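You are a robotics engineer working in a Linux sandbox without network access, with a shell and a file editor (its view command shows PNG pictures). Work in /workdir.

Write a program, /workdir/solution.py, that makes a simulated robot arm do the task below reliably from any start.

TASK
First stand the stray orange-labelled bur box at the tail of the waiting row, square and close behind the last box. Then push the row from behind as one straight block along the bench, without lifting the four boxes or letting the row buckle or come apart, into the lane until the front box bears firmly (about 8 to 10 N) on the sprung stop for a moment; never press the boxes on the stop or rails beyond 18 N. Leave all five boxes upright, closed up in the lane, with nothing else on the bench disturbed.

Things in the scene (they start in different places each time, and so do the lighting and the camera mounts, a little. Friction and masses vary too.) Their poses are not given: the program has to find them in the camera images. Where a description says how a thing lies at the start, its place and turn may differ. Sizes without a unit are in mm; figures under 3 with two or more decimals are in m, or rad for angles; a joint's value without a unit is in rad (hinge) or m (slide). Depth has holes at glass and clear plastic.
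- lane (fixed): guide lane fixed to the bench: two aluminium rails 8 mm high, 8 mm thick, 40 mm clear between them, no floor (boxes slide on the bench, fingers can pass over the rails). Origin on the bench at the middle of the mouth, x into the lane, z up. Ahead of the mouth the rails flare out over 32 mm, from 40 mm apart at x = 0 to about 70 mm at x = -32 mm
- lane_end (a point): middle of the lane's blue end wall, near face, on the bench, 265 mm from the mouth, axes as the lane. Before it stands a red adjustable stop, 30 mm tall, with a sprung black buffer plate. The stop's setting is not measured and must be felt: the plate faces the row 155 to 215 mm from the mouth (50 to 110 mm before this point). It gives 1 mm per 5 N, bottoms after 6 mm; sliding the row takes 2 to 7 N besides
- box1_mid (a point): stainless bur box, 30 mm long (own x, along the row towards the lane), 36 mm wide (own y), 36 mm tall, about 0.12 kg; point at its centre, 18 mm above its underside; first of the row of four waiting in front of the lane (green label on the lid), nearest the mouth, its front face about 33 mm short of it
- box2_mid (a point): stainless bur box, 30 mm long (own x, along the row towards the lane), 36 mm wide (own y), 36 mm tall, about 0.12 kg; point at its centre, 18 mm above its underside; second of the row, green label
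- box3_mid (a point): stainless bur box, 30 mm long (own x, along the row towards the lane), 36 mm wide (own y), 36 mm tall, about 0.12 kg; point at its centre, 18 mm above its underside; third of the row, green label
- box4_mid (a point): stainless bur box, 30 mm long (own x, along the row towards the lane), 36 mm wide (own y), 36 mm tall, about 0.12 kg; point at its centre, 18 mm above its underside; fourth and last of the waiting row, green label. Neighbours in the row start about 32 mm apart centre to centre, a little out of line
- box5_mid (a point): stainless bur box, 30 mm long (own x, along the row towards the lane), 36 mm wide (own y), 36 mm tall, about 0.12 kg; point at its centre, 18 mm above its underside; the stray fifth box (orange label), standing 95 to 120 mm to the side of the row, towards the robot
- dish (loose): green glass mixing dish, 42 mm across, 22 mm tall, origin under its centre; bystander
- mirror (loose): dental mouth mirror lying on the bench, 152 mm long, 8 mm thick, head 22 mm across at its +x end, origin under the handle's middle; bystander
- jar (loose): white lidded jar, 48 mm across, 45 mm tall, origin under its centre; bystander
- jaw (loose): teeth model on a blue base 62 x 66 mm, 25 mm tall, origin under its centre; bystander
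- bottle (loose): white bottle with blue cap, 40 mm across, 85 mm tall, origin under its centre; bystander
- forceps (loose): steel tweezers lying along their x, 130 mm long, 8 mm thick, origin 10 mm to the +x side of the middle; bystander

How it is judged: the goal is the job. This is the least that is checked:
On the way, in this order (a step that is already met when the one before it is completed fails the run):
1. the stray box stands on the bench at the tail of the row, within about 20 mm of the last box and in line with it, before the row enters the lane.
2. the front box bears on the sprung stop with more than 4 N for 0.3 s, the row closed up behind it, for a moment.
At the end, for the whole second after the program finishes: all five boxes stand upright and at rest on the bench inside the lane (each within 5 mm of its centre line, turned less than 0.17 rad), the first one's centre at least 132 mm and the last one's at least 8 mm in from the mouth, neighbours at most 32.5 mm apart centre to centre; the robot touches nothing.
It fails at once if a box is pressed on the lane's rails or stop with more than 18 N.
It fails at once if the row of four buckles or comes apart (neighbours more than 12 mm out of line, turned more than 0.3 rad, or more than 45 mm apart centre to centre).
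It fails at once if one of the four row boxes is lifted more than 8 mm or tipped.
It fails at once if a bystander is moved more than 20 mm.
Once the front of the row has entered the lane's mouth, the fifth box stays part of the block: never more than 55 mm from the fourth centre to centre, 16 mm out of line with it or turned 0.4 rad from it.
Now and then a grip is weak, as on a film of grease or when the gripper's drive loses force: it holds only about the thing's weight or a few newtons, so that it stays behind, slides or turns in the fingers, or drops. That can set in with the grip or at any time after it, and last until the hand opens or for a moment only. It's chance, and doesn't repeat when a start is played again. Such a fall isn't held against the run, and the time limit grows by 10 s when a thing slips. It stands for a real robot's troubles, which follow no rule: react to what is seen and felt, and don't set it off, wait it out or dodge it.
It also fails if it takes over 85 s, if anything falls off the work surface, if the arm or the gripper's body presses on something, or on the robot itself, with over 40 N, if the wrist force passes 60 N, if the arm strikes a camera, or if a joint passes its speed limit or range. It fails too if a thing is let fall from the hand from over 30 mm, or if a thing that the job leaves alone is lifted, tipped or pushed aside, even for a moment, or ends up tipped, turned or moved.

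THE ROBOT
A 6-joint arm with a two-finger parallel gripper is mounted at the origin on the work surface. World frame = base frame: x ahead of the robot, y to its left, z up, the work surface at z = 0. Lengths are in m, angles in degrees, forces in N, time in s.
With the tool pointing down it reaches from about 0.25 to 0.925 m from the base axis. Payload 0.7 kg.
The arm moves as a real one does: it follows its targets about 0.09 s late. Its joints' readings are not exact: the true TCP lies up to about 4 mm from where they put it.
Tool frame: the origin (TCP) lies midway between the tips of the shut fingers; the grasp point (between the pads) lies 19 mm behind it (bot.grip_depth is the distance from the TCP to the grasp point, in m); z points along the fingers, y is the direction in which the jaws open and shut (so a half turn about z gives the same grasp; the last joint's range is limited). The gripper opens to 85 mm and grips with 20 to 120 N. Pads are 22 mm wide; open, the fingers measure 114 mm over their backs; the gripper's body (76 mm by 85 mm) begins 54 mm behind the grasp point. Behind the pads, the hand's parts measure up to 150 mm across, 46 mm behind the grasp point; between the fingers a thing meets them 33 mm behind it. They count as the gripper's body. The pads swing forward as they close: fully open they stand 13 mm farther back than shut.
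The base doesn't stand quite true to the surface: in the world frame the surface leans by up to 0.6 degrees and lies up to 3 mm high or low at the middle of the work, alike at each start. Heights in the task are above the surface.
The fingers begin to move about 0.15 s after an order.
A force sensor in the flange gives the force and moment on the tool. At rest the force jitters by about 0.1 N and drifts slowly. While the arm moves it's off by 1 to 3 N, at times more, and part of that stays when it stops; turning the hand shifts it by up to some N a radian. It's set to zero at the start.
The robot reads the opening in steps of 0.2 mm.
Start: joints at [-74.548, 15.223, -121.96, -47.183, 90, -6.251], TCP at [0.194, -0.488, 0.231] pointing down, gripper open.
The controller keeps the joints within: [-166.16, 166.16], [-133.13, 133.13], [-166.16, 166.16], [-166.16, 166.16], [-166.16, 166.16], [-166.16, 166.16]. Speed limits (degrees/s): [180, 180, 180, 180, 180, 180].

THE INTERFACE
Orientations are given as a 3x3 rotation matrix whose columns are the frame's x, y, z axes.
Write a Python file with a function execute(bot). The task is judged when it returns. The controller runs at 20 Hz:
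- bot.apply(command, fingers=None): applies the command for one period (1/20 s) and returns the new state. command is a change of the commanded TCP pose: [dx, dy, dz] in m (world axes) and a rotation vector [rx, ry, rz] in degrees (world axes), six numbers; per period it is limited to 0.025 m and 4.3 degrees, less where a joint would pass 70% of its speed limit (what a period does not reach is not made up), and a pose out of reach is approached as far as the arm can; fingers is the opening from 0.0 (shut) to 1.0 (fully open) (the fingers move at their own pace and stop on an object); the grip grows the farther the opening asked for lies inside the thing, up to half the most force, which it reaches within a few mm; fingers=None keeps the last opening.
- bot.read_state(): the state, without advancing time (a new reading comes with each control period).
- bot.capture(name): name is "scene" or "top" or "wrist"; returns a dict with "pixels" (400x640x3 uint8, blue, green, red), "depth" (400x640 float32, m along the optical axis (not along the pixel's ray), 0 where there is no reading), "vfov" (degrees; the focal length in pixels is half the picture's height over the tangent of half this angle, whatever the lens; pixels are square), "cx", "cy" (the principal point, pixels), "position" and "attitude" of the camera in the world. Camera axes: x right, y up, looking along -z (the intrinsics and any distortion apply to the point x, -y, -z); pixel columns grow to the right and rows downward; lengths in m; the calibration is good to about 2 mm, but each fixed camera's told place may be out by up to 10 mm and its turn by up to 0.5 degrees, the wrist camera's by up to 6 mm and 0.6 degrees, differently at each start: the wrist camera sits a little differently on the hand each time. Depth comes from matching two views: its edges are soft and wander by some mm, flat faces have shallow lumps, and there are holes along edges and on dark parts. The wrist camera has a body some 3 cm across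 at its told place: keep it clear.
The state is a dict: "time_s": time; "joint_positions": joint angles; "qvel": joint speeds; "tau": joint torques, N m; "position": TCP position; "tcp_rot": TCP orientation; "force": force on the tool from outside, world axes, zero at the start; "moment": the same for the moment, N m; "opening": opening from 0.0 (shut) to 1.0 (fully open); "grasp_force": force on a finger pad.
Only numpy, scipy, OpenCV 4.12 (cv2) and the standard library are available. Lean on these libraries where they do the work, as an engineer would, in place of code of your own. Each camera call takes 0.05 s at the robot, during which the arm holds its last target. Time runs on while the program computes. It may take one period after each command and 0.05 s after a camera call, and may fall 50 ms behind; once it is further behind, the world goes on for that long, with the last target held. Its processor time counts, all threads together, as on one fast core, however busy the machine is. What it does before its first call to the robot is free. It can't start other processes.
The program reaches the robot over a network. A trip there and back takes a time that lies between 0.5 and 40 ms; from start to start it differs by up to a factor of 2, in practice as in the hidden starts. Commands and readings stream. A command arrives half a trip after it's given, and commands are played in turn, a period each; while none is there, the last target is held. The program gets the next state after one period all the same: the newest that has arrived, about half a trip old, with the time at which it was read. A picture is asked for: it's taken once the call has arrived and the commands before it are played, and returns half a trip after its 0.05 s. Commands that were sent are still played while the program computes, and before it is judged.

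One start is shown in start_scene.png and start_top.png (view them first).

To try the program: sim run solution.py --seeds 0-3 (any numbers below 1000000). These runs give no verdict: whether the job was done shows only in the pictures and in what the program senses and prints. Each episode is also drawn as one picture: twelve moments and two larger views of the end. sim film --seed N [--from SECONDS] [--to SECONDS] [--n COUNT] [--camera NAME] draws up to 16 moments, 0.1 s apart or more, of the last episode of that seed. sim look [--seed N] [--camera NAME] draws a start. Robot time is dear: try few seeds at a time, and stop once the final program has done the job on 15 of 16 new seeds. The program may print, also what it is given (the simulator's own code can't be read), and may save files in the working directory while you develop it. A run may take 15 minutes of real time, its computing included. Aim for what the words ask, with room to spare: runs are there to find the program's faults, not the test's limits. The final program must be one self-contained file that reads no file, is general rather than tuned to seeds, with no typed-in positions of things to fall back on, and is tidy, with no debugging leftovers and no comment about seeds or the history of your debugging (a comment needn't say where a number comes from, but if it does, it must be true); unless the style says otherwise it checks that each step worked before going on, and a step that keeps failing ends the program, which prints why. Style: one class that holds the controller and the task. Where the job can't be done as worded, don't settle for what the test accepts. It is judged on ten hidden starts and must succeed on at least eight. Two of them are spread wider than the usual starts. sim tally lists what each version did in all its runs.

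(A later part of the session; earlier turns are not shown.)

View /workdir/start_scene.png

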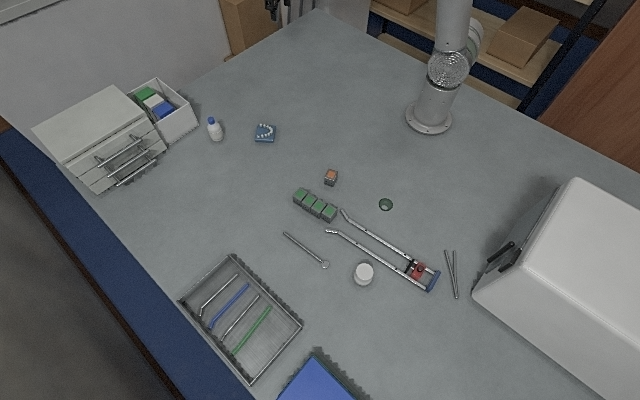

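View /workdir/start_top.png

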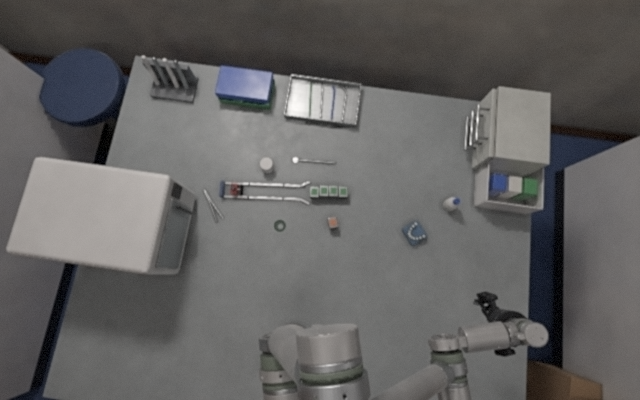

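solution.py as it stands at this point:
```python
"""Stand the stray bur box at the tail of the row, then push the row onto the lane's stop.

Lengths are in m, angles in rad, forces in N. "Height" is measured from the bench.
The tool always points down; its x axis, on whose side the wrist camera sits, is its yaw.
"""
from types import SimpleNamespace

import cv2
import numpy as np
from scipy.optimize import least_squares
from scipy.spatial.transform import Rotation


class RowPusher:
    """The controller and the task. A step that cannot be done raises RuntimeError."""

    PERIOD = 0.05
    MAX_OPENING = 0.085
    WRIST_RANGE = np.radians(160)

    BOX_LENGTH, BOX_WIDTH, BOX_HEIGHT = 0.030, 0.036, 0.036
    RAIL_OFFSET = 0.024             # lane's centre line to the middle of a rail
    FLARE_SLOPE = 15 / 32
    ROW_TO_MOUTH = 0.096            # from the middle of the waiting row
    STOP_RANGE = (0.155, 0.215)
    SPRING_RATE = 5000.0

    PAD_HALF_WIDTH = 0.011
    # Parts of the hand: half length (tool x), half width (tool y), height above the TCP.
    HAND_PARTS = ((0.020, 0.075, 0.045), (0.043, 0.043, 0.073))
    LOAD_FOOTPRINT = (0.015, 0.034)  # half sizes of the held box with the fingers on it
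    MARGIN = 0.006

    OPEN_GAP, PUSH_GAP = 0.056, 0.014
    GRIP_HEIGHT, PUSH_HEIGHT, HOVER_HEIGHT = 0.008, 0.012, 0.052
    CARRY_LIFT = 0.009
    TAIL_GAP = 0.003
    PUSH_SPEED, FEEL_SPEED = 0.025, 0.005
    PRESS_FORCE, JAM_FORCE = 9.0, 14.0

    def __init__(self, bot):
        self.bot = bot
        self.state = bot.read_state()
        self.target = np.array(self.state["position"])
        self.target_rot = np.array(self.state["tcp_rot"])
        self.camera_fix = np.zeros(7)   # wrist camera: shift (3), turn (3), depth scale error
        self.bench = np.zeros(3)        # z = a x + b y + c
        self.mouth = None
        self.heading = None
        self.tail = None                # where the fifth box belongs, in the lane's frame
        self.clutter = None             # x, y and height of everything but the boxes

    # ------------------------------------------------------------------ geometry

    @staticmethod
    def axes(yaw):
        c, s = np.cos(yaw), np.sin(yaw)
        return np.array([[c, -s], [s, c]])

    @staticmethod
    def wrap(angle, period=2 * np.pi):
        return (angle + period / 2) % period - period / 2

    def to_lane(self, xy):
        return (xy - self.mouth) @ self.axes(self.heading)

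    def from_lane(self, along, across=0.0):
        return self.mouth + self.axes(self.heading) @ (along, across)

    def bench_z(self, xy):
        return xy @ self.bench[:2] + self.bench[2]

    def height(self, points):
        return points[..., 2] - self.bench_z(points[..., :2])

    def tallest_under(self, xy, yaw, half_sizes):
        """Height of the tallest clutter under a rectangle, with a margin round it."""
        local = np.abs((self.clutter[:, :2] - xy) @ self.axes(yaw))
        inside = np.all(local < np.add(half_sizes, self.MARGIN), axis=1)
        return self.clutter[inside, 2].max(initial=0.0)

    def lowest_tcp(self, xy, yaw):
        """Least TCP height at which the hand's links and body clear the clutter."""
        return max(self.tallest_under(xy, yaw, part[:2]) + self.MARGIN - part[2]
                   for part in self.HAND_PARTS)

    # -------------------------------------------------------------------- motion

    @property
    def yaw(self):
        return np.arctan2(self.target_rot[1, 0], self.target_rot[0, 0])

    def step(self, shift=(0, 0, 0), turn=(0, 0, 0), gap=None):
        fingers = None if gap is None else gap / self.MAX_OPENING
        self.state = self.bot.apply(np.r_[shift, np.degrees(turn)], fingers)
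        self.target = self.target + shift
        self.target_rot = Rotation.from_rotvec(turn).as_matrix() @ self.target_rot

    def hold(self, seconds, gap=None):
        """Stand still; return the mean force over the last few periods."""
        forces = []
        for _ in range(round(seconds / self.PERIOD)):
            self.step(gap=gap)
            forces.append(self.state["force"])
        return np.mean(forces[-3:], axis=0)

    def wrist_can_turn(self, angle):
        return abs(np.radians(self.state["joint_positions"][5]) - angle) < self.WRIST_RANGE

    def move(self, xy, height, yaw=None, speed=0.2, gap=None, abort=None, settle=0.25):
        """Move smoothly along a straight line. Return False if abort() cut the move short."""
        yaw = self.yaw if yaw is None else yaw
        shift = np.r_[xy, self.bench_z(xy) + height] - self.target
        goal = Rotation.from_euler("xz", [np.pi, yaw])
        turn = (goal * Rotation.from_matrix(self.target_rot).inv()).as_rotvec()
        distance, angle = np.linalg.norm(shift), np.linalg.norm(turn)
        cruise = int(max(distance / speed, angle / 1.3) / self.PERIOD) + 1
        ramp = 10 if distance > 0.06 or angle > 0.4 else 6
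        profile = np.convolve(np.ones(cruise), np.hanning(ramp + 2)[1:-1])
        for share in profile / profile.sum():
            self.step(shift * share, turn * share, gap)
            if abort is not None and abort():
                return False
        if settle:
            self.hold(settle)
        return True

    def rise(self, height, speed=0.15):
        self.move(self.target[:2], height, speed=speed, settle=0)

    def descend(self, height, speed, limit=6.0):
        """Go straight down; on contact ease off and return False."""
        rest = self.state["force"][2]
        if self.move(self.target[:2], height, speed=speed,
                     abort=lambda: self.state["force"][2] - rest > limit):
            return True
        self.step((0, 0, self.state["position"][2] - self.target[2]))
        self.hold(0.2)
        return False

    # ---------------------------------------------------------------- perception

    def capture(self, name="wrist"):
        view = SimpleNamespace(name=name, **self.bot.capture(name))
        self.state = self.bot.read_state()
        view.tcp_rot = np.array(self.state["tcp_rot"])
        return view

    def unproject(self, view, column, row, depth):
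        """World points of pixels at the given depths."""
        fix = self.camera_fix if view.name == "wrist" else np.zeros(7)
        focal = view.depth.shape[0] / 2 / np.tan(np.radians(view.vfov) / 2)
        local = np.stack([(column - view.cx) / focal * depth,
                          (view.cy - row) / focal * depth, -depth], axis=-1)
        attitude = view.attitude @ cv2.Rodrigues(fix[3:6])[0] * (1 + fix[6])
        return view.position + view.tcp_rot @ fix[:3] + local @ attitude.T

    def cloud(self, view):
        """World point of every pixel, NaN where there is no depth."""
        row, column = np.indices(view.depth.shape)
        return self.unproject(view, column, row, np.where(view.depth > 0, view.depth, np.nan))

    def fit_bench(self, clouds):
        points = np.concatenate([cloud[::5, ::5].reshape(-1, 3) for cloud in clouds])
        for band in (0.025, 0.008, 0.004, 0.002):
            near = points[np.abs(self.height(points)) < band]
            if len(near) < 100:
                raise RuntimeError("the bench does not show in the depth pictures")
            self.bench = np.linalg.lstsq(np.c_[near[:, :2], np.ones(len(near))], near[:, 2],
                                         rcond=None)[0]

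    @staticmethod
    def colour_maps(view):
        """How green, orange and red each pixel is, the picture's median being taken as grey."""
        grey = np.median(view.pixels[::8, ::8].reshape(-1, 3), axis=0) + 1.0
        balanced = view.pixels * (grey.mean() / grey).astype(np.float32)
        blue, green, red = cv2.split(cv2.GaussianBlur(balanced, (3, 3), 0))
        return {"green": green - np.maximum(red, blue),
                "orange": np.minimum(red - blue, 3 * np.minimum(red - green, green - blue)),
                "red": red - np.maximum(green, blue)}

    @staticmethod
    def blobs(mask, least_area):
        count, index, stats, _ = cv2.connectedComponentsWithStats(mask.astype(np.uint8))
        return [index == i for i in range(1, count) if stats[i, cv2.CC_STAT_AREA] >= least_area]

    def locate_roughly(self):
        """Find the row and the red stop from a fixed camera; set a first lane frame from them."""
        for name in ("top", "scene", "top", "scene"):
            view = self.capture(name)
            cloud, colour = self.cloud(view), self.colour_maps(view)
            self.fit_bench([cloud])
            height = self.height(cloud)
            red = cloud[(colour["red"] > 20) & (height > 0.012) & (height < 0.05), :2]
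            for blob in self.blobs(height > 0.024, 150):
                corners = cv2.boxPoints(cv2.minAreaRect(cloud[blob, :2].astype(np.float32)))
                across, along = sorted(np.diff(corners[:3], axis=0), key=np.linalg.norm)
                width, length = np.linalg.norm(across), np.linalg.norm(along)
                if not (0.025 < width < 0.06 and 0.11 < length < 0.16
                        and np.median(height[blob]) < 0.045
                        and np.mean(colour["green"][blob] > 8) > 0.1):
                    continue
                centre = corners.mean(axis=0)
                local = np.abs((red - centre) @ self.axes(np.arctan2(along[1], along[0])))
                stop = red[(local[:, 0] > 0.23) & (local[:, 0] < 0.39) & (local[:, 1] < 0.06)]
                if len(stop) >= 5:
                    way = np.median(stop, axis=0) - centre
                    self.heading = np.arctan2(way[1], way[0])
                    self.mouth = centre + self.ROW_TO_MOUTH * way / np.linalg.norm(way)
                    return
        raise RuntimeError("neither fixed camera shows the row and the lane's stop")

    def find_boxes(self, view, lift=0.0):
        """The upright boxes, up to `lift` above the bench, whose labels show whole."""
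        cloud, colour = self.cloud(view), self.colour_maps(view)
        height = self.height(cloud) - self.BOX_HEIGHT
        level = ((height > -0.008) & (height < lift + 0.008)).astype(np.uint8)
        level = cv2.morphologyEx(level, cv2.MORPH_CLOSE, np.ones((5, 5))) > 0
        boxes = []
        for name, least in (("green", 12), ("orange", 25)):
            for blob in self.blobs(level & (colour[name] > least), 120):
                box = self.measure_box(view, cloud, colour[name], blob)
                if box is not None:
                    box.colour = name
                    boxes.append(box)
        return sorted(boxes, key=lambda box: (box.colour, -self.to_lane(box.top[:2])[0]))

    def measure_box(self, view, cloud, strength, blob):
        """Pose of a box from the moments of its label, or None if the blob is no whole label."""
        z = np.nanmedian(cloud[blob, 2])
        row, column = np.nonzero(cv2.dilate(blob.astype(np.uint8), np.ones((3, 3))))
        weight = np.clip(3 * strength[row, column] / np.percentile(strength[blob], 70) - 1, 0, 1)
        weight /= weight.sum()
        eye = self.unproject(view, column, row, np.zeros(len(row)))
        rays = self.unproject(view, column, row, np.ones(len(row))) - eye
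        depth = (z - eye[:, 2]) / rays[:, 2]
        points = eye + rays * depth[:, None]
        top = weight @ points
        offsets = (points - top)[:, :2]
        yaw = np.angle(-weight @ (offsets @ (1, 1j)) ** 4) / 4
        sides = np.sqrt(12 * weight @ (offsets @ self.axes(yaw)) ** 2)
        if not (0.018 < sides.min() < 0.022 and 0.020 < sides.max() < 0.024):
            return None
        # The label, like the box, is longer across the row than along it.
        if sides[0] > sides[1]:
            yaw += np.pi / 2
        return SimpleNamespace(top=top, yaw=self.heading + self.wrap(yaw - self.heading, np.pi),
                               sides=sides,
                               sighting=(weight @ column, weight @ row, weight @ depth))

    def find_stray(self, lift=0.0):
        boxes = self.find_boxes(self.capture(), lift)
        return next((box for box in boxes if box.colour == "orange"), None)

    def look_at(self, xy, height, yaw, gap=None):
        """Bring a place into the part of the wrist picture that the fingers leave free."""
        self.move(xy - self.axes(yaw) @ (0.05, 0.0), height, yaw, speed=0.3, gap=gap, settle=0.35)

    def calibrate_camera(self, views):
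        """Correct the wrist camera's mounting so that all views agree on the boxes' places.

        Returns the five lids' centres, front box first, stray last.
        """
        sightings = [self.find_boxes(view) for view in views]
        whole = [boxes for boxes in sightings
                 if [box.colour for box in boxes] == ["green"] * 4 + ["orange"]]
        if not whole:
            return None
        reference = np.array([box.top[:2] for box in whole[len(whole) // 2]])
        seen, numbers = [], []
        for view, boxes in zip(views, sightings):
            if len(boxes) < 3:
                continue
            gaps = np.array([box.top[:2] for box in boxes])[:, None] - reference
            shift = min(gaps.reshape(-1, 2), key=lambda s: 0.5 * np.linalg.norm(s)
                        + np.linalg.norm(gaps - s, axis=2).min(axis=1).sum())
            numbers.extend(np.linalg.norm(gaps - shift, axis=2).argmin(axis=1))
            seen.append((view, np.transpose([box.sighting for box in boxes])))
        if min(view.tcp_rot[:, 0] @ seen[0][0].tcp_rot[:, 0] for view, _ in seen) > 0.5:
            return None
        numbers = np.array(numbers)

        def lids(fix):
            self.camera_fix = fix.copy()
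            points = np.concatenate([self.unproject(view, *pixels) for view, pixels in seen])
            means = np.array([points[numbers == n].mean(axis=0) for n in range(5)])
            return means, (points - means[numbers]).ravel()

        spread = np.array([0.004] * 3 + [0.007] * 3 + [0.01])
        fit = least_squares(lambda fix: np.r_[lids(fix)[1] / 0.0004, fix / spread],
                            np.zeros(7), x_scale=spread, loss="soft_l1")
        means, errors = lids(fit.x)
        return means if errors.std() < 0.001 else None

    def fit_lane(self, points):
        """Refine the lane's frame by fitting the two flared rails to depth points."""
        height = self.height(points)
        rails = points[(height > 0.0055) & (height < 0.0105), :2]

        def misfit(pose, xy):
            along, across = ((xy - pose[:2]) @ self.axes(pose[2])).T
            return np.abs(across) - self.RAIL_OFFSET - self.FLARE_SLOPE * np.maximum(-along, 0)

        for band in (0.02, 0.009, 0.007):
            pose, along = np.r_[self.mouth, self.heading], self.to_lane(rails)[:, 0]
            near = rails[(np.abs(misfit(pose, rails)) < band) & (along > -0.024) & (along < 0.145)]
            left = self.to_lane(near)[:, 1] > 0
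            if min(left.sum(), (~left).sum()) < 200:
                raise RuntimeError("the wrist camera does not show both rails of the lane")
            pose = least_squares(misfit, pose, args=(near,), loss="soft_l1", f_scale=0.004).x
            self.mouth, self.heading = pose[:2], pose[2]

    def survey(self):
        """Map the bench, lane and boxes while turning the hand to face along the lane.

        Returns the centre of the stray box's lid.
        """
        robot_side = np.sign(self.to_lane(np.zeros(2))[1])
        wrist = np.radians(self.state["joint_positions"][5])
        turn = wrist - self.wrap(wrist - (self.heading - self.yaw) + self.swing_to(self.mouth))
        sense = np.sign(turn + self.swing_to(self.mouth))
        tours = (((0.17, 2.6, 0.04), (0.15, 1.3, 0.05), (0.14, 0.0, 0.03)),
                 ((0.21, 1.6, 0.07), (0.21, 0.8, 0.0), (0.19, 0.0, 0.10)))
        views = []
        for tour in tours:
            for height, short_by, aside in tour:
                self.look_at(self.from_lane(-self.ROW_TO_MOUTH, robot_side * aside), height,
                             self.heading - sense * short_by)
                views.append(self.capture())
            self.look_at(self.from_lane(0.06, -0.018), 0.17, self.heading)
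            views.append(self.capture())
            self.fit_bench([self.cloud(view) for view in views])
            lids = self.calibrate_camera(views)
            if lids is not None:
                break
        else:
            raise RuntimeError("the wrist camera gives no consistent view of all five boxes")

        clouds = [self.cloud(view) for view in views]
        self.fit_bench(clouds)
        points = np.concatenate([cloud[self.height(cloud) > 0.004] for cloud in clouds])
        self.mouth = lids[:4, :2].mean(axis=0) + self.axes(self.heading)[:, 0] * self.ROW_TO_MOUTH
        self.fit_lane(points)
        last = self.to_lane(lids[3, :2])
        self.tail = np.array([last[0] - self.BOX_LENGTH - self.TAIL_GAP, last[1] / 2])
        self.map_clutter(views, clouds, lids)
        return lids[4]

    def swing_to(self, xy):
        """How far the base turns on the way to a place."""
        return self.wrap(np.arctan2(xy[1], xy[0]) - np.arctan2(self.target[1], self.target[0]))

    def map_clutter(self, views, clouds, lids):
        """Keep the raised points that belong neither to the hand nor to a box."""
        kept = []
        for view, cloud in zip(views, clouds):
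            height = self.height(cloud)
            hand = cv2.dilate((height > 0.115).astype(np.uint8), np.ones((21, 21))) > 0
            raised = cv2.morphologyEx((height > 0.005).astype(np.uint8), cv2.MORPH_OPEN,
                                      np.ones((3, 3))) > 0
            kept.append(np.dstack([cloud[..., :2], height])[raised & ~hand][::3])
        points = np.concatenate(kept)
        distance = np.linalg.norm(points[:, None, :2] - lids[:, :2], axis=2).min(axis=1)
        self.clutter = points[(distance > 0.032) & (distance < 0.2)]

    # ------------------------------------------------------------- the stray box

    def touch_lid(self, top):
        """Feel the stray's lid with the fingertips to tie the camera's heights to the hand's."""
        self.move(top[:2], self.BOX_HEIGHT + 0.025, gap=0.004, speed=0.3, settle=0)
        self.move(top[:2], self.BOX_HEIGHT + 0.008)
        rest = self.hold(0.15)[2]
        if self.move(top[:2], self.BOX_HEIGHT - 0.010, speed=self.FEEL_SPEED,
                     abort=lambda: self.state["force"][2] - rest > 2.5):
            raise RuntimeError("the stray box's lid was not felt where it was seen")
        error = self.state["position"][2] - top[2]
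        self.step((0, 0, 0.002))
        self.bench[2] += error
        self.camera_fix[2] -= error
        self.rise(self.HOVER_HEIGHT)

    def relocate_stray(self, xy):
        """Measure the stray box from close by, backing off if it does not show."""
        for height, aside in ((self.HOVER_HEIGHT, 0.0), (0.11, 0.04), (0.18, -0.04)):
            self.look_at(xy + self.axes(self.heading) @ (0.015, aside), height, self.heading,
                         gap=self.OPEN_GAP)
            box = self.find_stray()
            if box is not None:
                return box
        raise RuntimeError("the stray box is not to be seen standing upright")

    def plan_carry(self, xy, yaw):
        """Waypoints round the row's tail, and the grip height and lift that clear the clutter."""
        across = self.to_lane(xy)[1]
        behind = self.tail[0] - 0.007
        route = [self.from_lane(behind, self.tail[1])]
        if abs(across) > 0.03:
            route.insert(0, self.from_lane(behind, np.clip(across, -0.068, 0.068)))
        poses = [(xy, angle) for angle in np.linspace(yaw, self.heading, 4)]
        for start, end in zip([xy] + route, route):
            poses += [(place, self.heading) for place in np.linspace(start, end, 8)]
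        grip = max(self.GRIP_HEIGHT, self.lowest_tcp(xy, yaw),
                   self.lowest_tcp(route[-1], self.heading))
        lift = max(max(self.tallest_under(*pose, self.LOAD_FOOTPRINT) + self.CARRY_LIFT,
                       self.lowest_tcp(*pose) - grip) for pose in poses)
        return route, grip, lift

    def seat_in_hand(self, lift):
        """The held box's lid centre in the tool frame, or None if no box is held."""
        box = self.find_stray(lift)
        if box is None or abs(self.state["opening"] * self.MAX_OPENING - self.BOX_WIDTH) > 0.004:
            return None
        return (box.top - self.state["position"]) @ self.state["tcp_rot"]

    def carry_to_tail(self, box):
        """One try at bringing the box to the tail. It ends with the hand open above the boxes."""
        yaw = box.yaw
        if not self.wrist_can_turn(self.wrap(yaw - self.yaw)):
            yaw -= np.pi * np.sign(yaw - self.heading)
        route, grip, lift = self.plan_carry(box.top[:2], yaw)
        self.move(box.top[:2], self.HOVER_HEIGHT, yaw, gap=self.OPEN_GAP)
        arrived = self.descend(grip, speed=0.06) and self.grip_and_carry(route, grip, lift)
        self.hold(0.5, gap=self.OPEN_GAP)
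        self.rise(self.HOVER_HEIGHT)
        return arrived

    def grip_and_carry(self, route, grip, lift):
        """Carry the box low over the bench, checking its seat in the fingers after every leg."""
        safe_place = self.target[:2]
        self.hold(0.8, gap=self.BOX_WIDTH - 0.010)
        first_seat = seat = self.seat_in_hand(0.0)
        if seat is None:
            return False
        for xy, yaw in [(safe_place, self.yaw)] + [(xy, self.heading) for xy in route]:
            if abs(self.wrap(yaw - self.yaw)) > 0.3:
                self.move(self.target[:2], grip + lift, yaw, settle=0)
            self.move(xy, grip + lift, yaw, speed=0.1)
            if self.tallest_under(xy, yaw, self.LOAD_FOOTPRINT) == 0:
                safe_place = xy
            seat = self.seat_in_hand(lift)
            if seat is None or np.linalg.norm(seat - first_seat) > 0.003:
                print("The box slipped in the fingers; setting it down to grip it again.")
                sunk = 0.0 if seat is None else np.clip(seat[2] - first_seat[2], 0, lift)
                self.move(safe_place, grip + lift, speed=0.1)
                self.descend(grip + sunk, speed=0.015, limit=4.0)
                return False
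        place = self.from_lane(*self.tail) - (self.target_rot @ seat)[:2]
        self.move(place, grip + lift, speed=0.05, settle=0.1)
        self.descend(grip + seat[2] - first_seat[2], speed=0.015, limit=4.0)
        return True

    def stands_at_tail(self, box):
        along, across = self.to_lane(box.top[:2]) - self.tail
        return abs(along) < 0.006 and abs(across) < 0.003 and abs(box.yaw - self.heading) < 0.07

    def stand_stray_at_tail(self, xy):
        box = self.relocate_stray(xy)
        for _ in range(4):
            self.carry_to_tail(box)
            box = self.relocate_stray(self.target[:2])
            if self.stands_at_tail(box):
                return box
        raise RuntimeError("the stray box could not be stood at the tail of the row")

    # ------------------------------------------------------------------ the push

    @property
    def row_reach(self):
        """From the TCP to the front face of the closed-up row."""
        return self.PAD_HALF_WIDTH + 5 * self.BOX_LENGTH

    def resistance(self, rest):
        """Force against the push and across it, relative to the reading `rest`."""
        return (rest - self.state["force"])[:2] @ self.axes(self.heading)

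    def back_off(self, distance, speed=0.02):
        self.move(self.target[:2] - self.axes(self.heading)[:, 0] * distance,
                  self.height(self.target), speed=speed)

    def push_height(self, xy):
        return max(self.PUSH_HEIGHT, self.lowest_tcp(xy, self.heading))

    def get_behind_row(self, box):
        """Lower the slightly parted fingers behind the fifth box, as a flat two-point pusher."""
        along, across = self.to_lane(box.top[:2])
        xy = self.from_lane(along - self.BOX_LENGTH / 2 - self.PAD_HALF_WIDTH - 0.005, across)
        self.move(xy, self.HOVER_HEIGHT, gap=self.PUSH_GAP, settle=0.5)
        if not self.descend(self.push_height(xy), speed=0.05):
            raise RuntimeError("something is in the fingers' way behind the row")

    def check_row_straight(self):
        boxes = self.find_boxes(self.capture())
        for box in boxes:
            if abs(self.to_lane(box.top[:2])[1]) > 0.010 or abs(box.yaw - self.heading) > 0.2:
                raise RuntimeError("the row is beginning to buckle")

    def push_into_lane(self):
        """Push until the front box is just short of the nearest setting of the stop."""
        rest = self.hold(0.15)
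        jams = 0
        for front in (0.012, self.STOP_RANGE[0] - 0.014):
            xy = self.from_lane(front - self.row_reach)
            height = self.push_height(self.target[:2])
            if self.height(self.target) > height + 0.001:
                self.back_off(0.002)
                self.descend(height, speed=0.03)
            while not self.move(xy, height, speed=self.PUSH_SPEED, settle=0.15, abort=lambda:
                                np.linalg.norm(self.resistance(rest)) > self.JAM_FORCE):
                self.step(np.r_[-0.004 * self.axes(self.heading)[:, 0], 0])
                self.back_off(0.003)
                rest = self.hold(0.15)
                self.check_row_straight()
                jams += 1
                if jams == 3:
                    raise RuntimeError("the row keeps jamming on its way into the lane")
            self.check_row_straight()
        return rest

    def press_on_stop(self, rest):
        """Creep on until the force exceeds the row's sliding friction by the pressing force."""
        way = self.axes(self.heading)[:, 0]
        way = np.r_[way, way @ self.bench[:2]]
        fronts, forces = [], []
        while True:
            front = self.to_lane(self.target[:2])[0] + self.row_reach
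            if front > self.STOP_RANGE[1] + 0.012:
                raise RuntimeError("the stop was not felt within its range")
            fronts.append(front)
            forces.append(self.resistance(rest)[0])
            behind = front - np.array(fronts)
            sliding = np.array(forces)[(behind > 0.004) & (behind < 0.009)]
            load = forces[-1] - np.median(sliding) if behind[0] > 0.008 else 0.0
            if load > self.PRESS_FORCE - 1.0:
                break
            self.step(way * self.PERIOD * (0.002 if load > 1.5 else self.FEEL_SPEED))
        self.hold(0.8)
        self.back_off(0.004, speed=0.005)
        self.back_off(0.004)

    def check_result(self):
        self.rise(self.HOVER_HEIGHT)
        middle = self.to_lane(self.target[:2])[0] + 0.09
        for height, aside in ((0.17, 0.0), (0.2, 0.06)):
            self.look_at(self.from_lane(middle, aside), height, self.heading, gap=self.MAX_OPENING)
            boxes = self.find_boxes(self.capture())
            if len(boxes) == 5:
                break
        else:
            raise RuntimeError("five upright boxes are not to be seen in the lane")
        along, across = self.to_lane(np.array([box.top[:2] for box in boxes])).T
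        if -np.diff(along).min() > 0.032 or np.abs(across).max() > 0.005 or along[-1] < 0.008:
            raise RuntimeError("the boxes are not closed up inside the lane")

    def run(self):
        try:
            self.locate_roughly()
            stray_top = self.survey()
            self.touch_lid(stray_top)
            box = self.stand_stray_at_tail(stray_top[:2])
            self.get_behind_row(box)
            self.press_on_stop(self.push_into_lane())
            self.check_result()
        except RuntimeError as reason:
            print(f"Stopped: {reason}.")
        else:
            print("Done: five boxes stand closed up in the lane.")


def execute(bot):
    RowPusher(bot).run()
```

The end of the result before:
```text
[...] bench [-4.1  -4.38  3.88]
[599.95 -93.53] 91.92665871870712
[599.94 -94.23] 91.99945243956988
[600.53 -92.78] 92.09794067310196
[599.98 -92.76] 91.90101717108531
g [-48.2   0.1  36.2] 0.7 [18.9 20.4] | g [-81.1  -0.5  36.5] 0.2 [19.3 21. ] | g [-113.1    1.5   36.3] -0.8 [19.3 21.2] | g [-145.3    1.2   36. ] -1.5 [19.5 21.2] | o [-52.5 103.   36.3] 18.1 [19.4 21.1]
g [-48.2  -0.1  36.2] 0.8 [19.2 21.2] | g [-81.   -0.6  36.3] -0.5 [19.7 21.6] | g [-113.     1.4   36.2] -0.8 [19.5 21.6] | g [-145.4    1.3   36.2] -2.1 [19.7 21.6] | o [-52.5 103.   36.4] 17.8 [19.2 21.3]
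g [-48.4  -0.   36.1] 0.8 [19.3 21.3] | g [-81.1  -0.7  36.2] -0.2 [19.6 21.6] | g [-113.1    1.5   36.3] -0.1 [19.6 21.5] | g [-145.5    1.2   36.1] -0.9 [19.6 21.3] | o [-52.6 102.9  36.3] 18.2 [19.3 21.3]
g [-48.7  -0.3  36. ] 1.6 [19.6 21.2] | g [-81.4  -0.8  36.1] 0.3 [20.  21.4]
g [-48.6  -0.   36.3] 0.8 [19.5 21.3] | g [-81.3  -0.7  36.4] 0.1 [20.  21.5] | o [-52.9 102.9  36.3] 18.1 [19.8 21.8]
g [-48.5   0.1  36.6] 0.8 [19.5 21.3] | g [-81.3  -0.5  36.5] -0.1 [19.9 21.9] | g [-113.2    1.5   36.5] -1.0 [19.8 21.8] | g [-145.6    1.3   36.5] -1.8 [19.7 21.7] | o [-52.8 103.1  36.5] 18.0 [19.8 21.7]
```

```bash
cd /workdir; python3 - <<'E'
s=open('solution.py').read()
s=s.replace("0.018 < sides.min() < 0.022 and 0.020 < sides.max() < 0.024","0.0183 < sides.min() < 0.021 and 0.0205 < sides.max() < 0.023")
s=s.replace("                               sides=sides,\n","")
a=s.index('        wrist = np.radians(self.state["joint_positions"][5])\n        turn');b=s.index("        tours =")
s=s[:a]+'''        base_swing = np.arctan2(*self.mouth[::-1]) - np.arctan2(*self.target[1::-1])
        # The side views lie towards the middle of the last joint's range.
        sense = -np.sign(self.wrap(self.wrist_after(self.heading - self.yaw) + base_swing))
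'''+s[b:]
a=s.index('    def swing_to');b=s.index("    def map_clutter");s=s[:a]+s[b:]
s=s.replace('''    def wrist_can_turn(self, angle):
        return abs(np.radians(self.state["joint_positions"][5]) - angle) < self.WRIST_RANGE
''','''    def wrist_after(self, turn):
        """The last joint's angle once the tool's yaw has changed by `turn`."""
        return np.radians(self.state["joint_positions"][5]) - turn
''')
s=s.replace("if not self.wrist_can_turn(self.wrap(yaw - self.yaw)):","if abs(self.wrist_after(self.wrap(yaw - self.yaw))) > self.WRIST_RANGE:")
s=s.replace('''        boxes = self.find_boxes(self.capture())
        for box in boxes:
            if abs(self.to_lane(box.top[:2])[1]) > 0.010 or abs(box.yaw - self.heading) > 0.2:
''','''        for box in self.find_boxes(self.capture()):
            skew = self.wrap(box.yaw - self.heading, np.pi / 2)
            if abs(self.to_lane(box.top[:2])[1]) > 0.012 or abs(skew) > 0.22:
''')
open('solution.py','w').write(s)
E
cat > tail.py <<'E'

import pickle,time
np.set_printoptions(precision=1,suppress=True,linewidth=170)
class Dev(RowPusher):
    log=[];views=[];marks=[]
    def step(s,*a,**k):
        RowPusher.step(s,*a,**k);t=s.state
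        s.log.append(np.r_[t['time_s'],s.target,t['position'],t['force'],t['moment'],t['opening'],t['grasp_force'],t['tau'],t['joint_positions'],t['qvel']])
    def capture(s,*a):
        v=RowPusher.capture(s,*a);v.t=s.state['time_s'];v.tcp=s.state['position'];s.views.append(vars(v));return v
    def find_boxes(s,v,lift=0.):
        B=RowPusher.find_boxes(s,v,lift)
        if s.tail is None: print(' ',''.join(b.colour[0] for b in B),end='')
        else: print('  %.1f tcp'%v.t,np.r_[s.to_lane(v.tcp[:2]),s.height(v.tcp)]*1e3,' '.join('%s%s%.1f'%(b.colour[0],np.r_[s.to_lane(b.top[:2]),s.height(b.top)]*1e3,np.degrees(b.yaw-s.heading)) for b in B))
        return B
    def plan_carry(s,*a):
        r=RowPusher.plan_carry(s,*a);print('  grip,lift',np.array(r[1:])*1e3,'fix',s.camera_fix*1e3,'bench',s.bench*1e3,'lane',s.mouth*1e3,np.degrees(s.heading).round(1));return r
def _w(n):
    def f(s,*a):
        s.marks.append((n,s.state['time_s']));return getattr(RowPusher,n)(s,*a)
    setattr(Dev,n,f)
for _n in 'touch_lid carry_to_tail get_behind_row push_into_lane press_on_stop check_result'.split(): _w(_n)
def execute(bot):
    r=Dev(bot)
    try: r.run()
    finally:
        print([(n,round(t,1)) for n,t in r.marks])
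        pickle.dump(dict(log=np.array(r.log),views=r.views,marks=r.marks,**{k:getattr(r,k) for k in 'mouth heading bench camera_fix clutter tail'.split()}),open('/workdir/d/r_%d.pkl'%time.time_ns(),'wb'))
E
cat > pl.py <<'E'
import sys,glob,pickle,numpy as np,cv2
def plot(x,ys,lo,hi,W=640,H=300,dx=1):
    im=np.full((H,W,3),255,np.uint8);X=lambda v:(v-x.min())/np.ptp(x)*(W-30)+25;Y=lambda v:H-(v-lo)/(hi-lo)*H
    for g in range(lo,hi,2): cv2.line(im,(20,int(Y(g))),(W,int(Y(g))),(220,)*3);cv2.putText(im,str(g),(0,int(Y(g))),0,.35,(0,0,0))
    for g in np.arange(np.ceil(x.min()/dx)*dx,x.max(),dx): cv2.line(im,(int(X(g)),0),(int(X(g)),H),(220,)*3);cv2.putText(im,'%g'%g,(int(X(g)),H-3),0,.35,(0,0,0))
    for y,c in zip(ys,[(0,0,255),(0,160,0),(255,0,0),(0,0,0),(200,0,200)]): cv2.polylines(im,[np.c_[X(x),Y(y)].astype(np.int32)],False,c,1,cv2.LINE_AA)
    return im
R=[]
for f in sorted(glob.glob('d/r_*'))[-int(sys.argv[1]):]:
    o=pickle.load(open(f,'rb'));L=o['log'];m=dict(o['marks']);h=o['heading'];A=np.array([[np.cos(h),-np.sin(h)],[np.sin(h),np.cos(h)]])
    if 'push_into_lane' not in m: continue
    L=L[(L[:,0]>m['push_into_lane'])&(L[:,0]<m.get('check_result',999))];t=L[:,0]
    F=L[:3,7:10].mean(0)-L[:,7:10];F[:,:2]=F[:,:2]@A;x=((L[:,4:6]-o['mouth'])@A)[:,0]*1e3+161;xc=((L[:,1:3]-o['mouth'])@A)[:,0]*1e3+161
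    k=t>t[np.argmax(x>x.max()-9)]
    R.append(np.hstack([plot(t,F.T,-6,18,dx=2),plot(t[k],list(F[k].T)+[(x-x.max()+9)[k],(xc-x.max()+9)[k]],-6,18),plot(x[k],[F[k,0]],-6,18)]))
cv2.imwrite('d/a.png',np.vstack(R))
E
cat solution.py tail.py > dev.py; sim run dev.py --seeds 0-1; python3 pl.py 2
```

```text
seed 0: ran (56.59 s, 0.23 s of it while the program computed)
  peaks (forces smoothed over 0.04 s; joint_speed as a share of its limit): {'wrist_N': 9.93, 'joint_speed': 0.42}
  printed:
      ggggo  ggggo  ggggo  gggg  13.3 tcp [-163.9  108.5   53.6] g[-78.7   1.6  36.4]1.5 g[-112.1    1.1   36.4]1.5 g[-143.9   -1.5   36.5]-1.3 o[-127.4  108.7   36.4]5.0
      grip,lift [ 8.  34.6] fix [ 2.9 -2.   0.8  0.8 -4.1 -9.6 -2.6] bench [-5.2 -3.4  4. ] lane [577.  -90.1] 80.7
      16.1 tcp [-127.7  108.6    8.3] o[-127.3  108.5   36.6]5.1
      17.0 tcp [-128.   107.9   44.1] g[-46.3   0.4  36.3]0.4 g[-78.8   1.7  36.5]1.6 g[-112.     1.1   36.5]1.7 g[-143.5   -1.6   36.6]-1.3 o[-127.6  107.8   72.5]4.9
      18.5 tcp [-184.3   68.    43. ] g[-78.8   1.3  36.3]1.4 g[-112.1    0.8   36.4]1.4 g[-144.    -1.8   36.4]-1.2 o[-183.9   67.8   71.4]0.3
      20.0 tcp [-184.2   -1.    43. ] g[-78.9   1.   36.3]1.2 g[-112.2    0.5   36.3]1.3 g[-144.1   -2.2   36.3]-1.4 o[-183.7   -1.2   71.4]0.3
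      25.2 tcp [-213.8   -0.1   52.5] g[-112.2    0.4   36.3]1.4 g[-144.1   -2.2   36.3]-1.7 o[-177.4   -1.    36.3]-0.0
      30.3 tcp [-149.2   -0.2   12.6] g[-63.    1.7  36.3]-0.4 g[-92.9  -0.3  36.3]-0.1 o[-122.7    1.1   36.3]-0.2
      36.2 tcp [-20.2  -0.1  12.5] g[65.9  1.4 36.1]-0.4 g[36.  -0.2 36.1]-0.1 o[ 6.2  1.2 36.1]-0.2
      55.3 tcp [ 78.9   0.2 170.6] g[189.1   0.1  35.8]-0.1 g[159.3   1.2  35.7]0.3 g[129.4   1.4  35.9]-0.1 g[99.6 -0.3 35.8]0.4 o[69.8  1.1 35.8]-0.5
    Done: five boxes stand closed up in the lane.
    [('touch_lid', 7.7), ('carry_to_tail', 13.3), ('get_behind_row', 25.2), ('push_into_lane', 27.3), ('press_on_stop', 36.2), ('check_result', 53.4)]
seed 1: ran (50.26 s, 0.22 s of it while the program computed)
  peaks (forces smoothed over 0.04 s; joint_speed as a share of its limit): {'wrist_N': 9.38, 'joint_speed': 0.42}
  printed:
      ggggo  ggggo  ggggo  ggg  13.1 tcp [-150.1  105.8   52.7] g[-47.4   1.9  36.2]0.4 g[-80.2   1.3  36.3]-0.3 g[-111.7   -1.4   36.3]-0.9 g[-144.5   -2.1   36.3]1.0 o[-113.9  105.7   36.2]20.9
      grip,lift [ 8.  22.9] fix [ 2.   4.5  0.2  1.1  0.5 -7.1 -7.7] bench [-5.  -4.3  3.8] lane [539.4 -60.9] 98.9
      16.0 tcp [-114.2  105.6    8.3] g[-80.2   1.6  36.4]0.1 o[-114.   105.6   36.4]21.0
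      16.8 tcp [-114.8  104.9   32.4] g[-47.4   2.1  36.3]0.5 g[-80.1   1.5  36.4]-0.2 o[-114.6  104.9   60.5]20.9
      19.0 tcp [-184.8   68.1   31.3] g[-80.3   1.2  36.2]-0.4 g[-111.9   -1.6   36.2]-1.1 g[-144.6   -2.2   36.2]1.2 o[-184.3   67.8   59.3]0.8
      20.4 tcp [-184.7   -1.2   31.3] g[-80.5   0.8  36. ]-0.5 g[-112.1   -1.9   36. ]-1.0 g[-144.9   -2.6   36.1]1.1 o[-184.1   -1.6   59.4]1.1
      24.9 tcp [-213.7   -0.5   52.6] g[-112.3   -2.    36. ]-1.1 g[-144.9   -2.6   36.1]1.2 o[-178.3   -1.    36.1]-0.1
      30.3 tcp [-149.3   -0.1   12.6] g[-63.2  -1.3  36. ]-0.3 g[-93.   -1.9  36.1]-0.1 o[-122.9    0.7   36.1]-0.3
      36.1 tcp [-20.3  -0.   12.5] g[65.9 -1.2 36. ]-0.1 g[36.  -1.8 36. ]-0.1 o[ 6.2  0.7 36.1]-0.1
      49.0 tcp [ 48.    0.1 170.9] g[158.6   1.5  35.9]-0.2 g[128.7   1.6  35.9]-0.3 g[98.8 -1.  35.9]0.0 g[69.1 -1.7 35.9]-0.1 o[39.   1.6 35.9]-0.3
    Done: five boxes stand closed up in the lane.
    [('touch_lid', 7.7), ('carry_to_tail', 13.1), ('get_behind_row', 24.9), ('push_into_lane', 27.0), ('press_on_stop', 36.1), ('check_result', 47.1)]
seed 0 drawn, picture: /workdir/pics/film_6_0.png
seed 1 drawn, picture: /workdir/pics/film_6_1.png
2 run
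```

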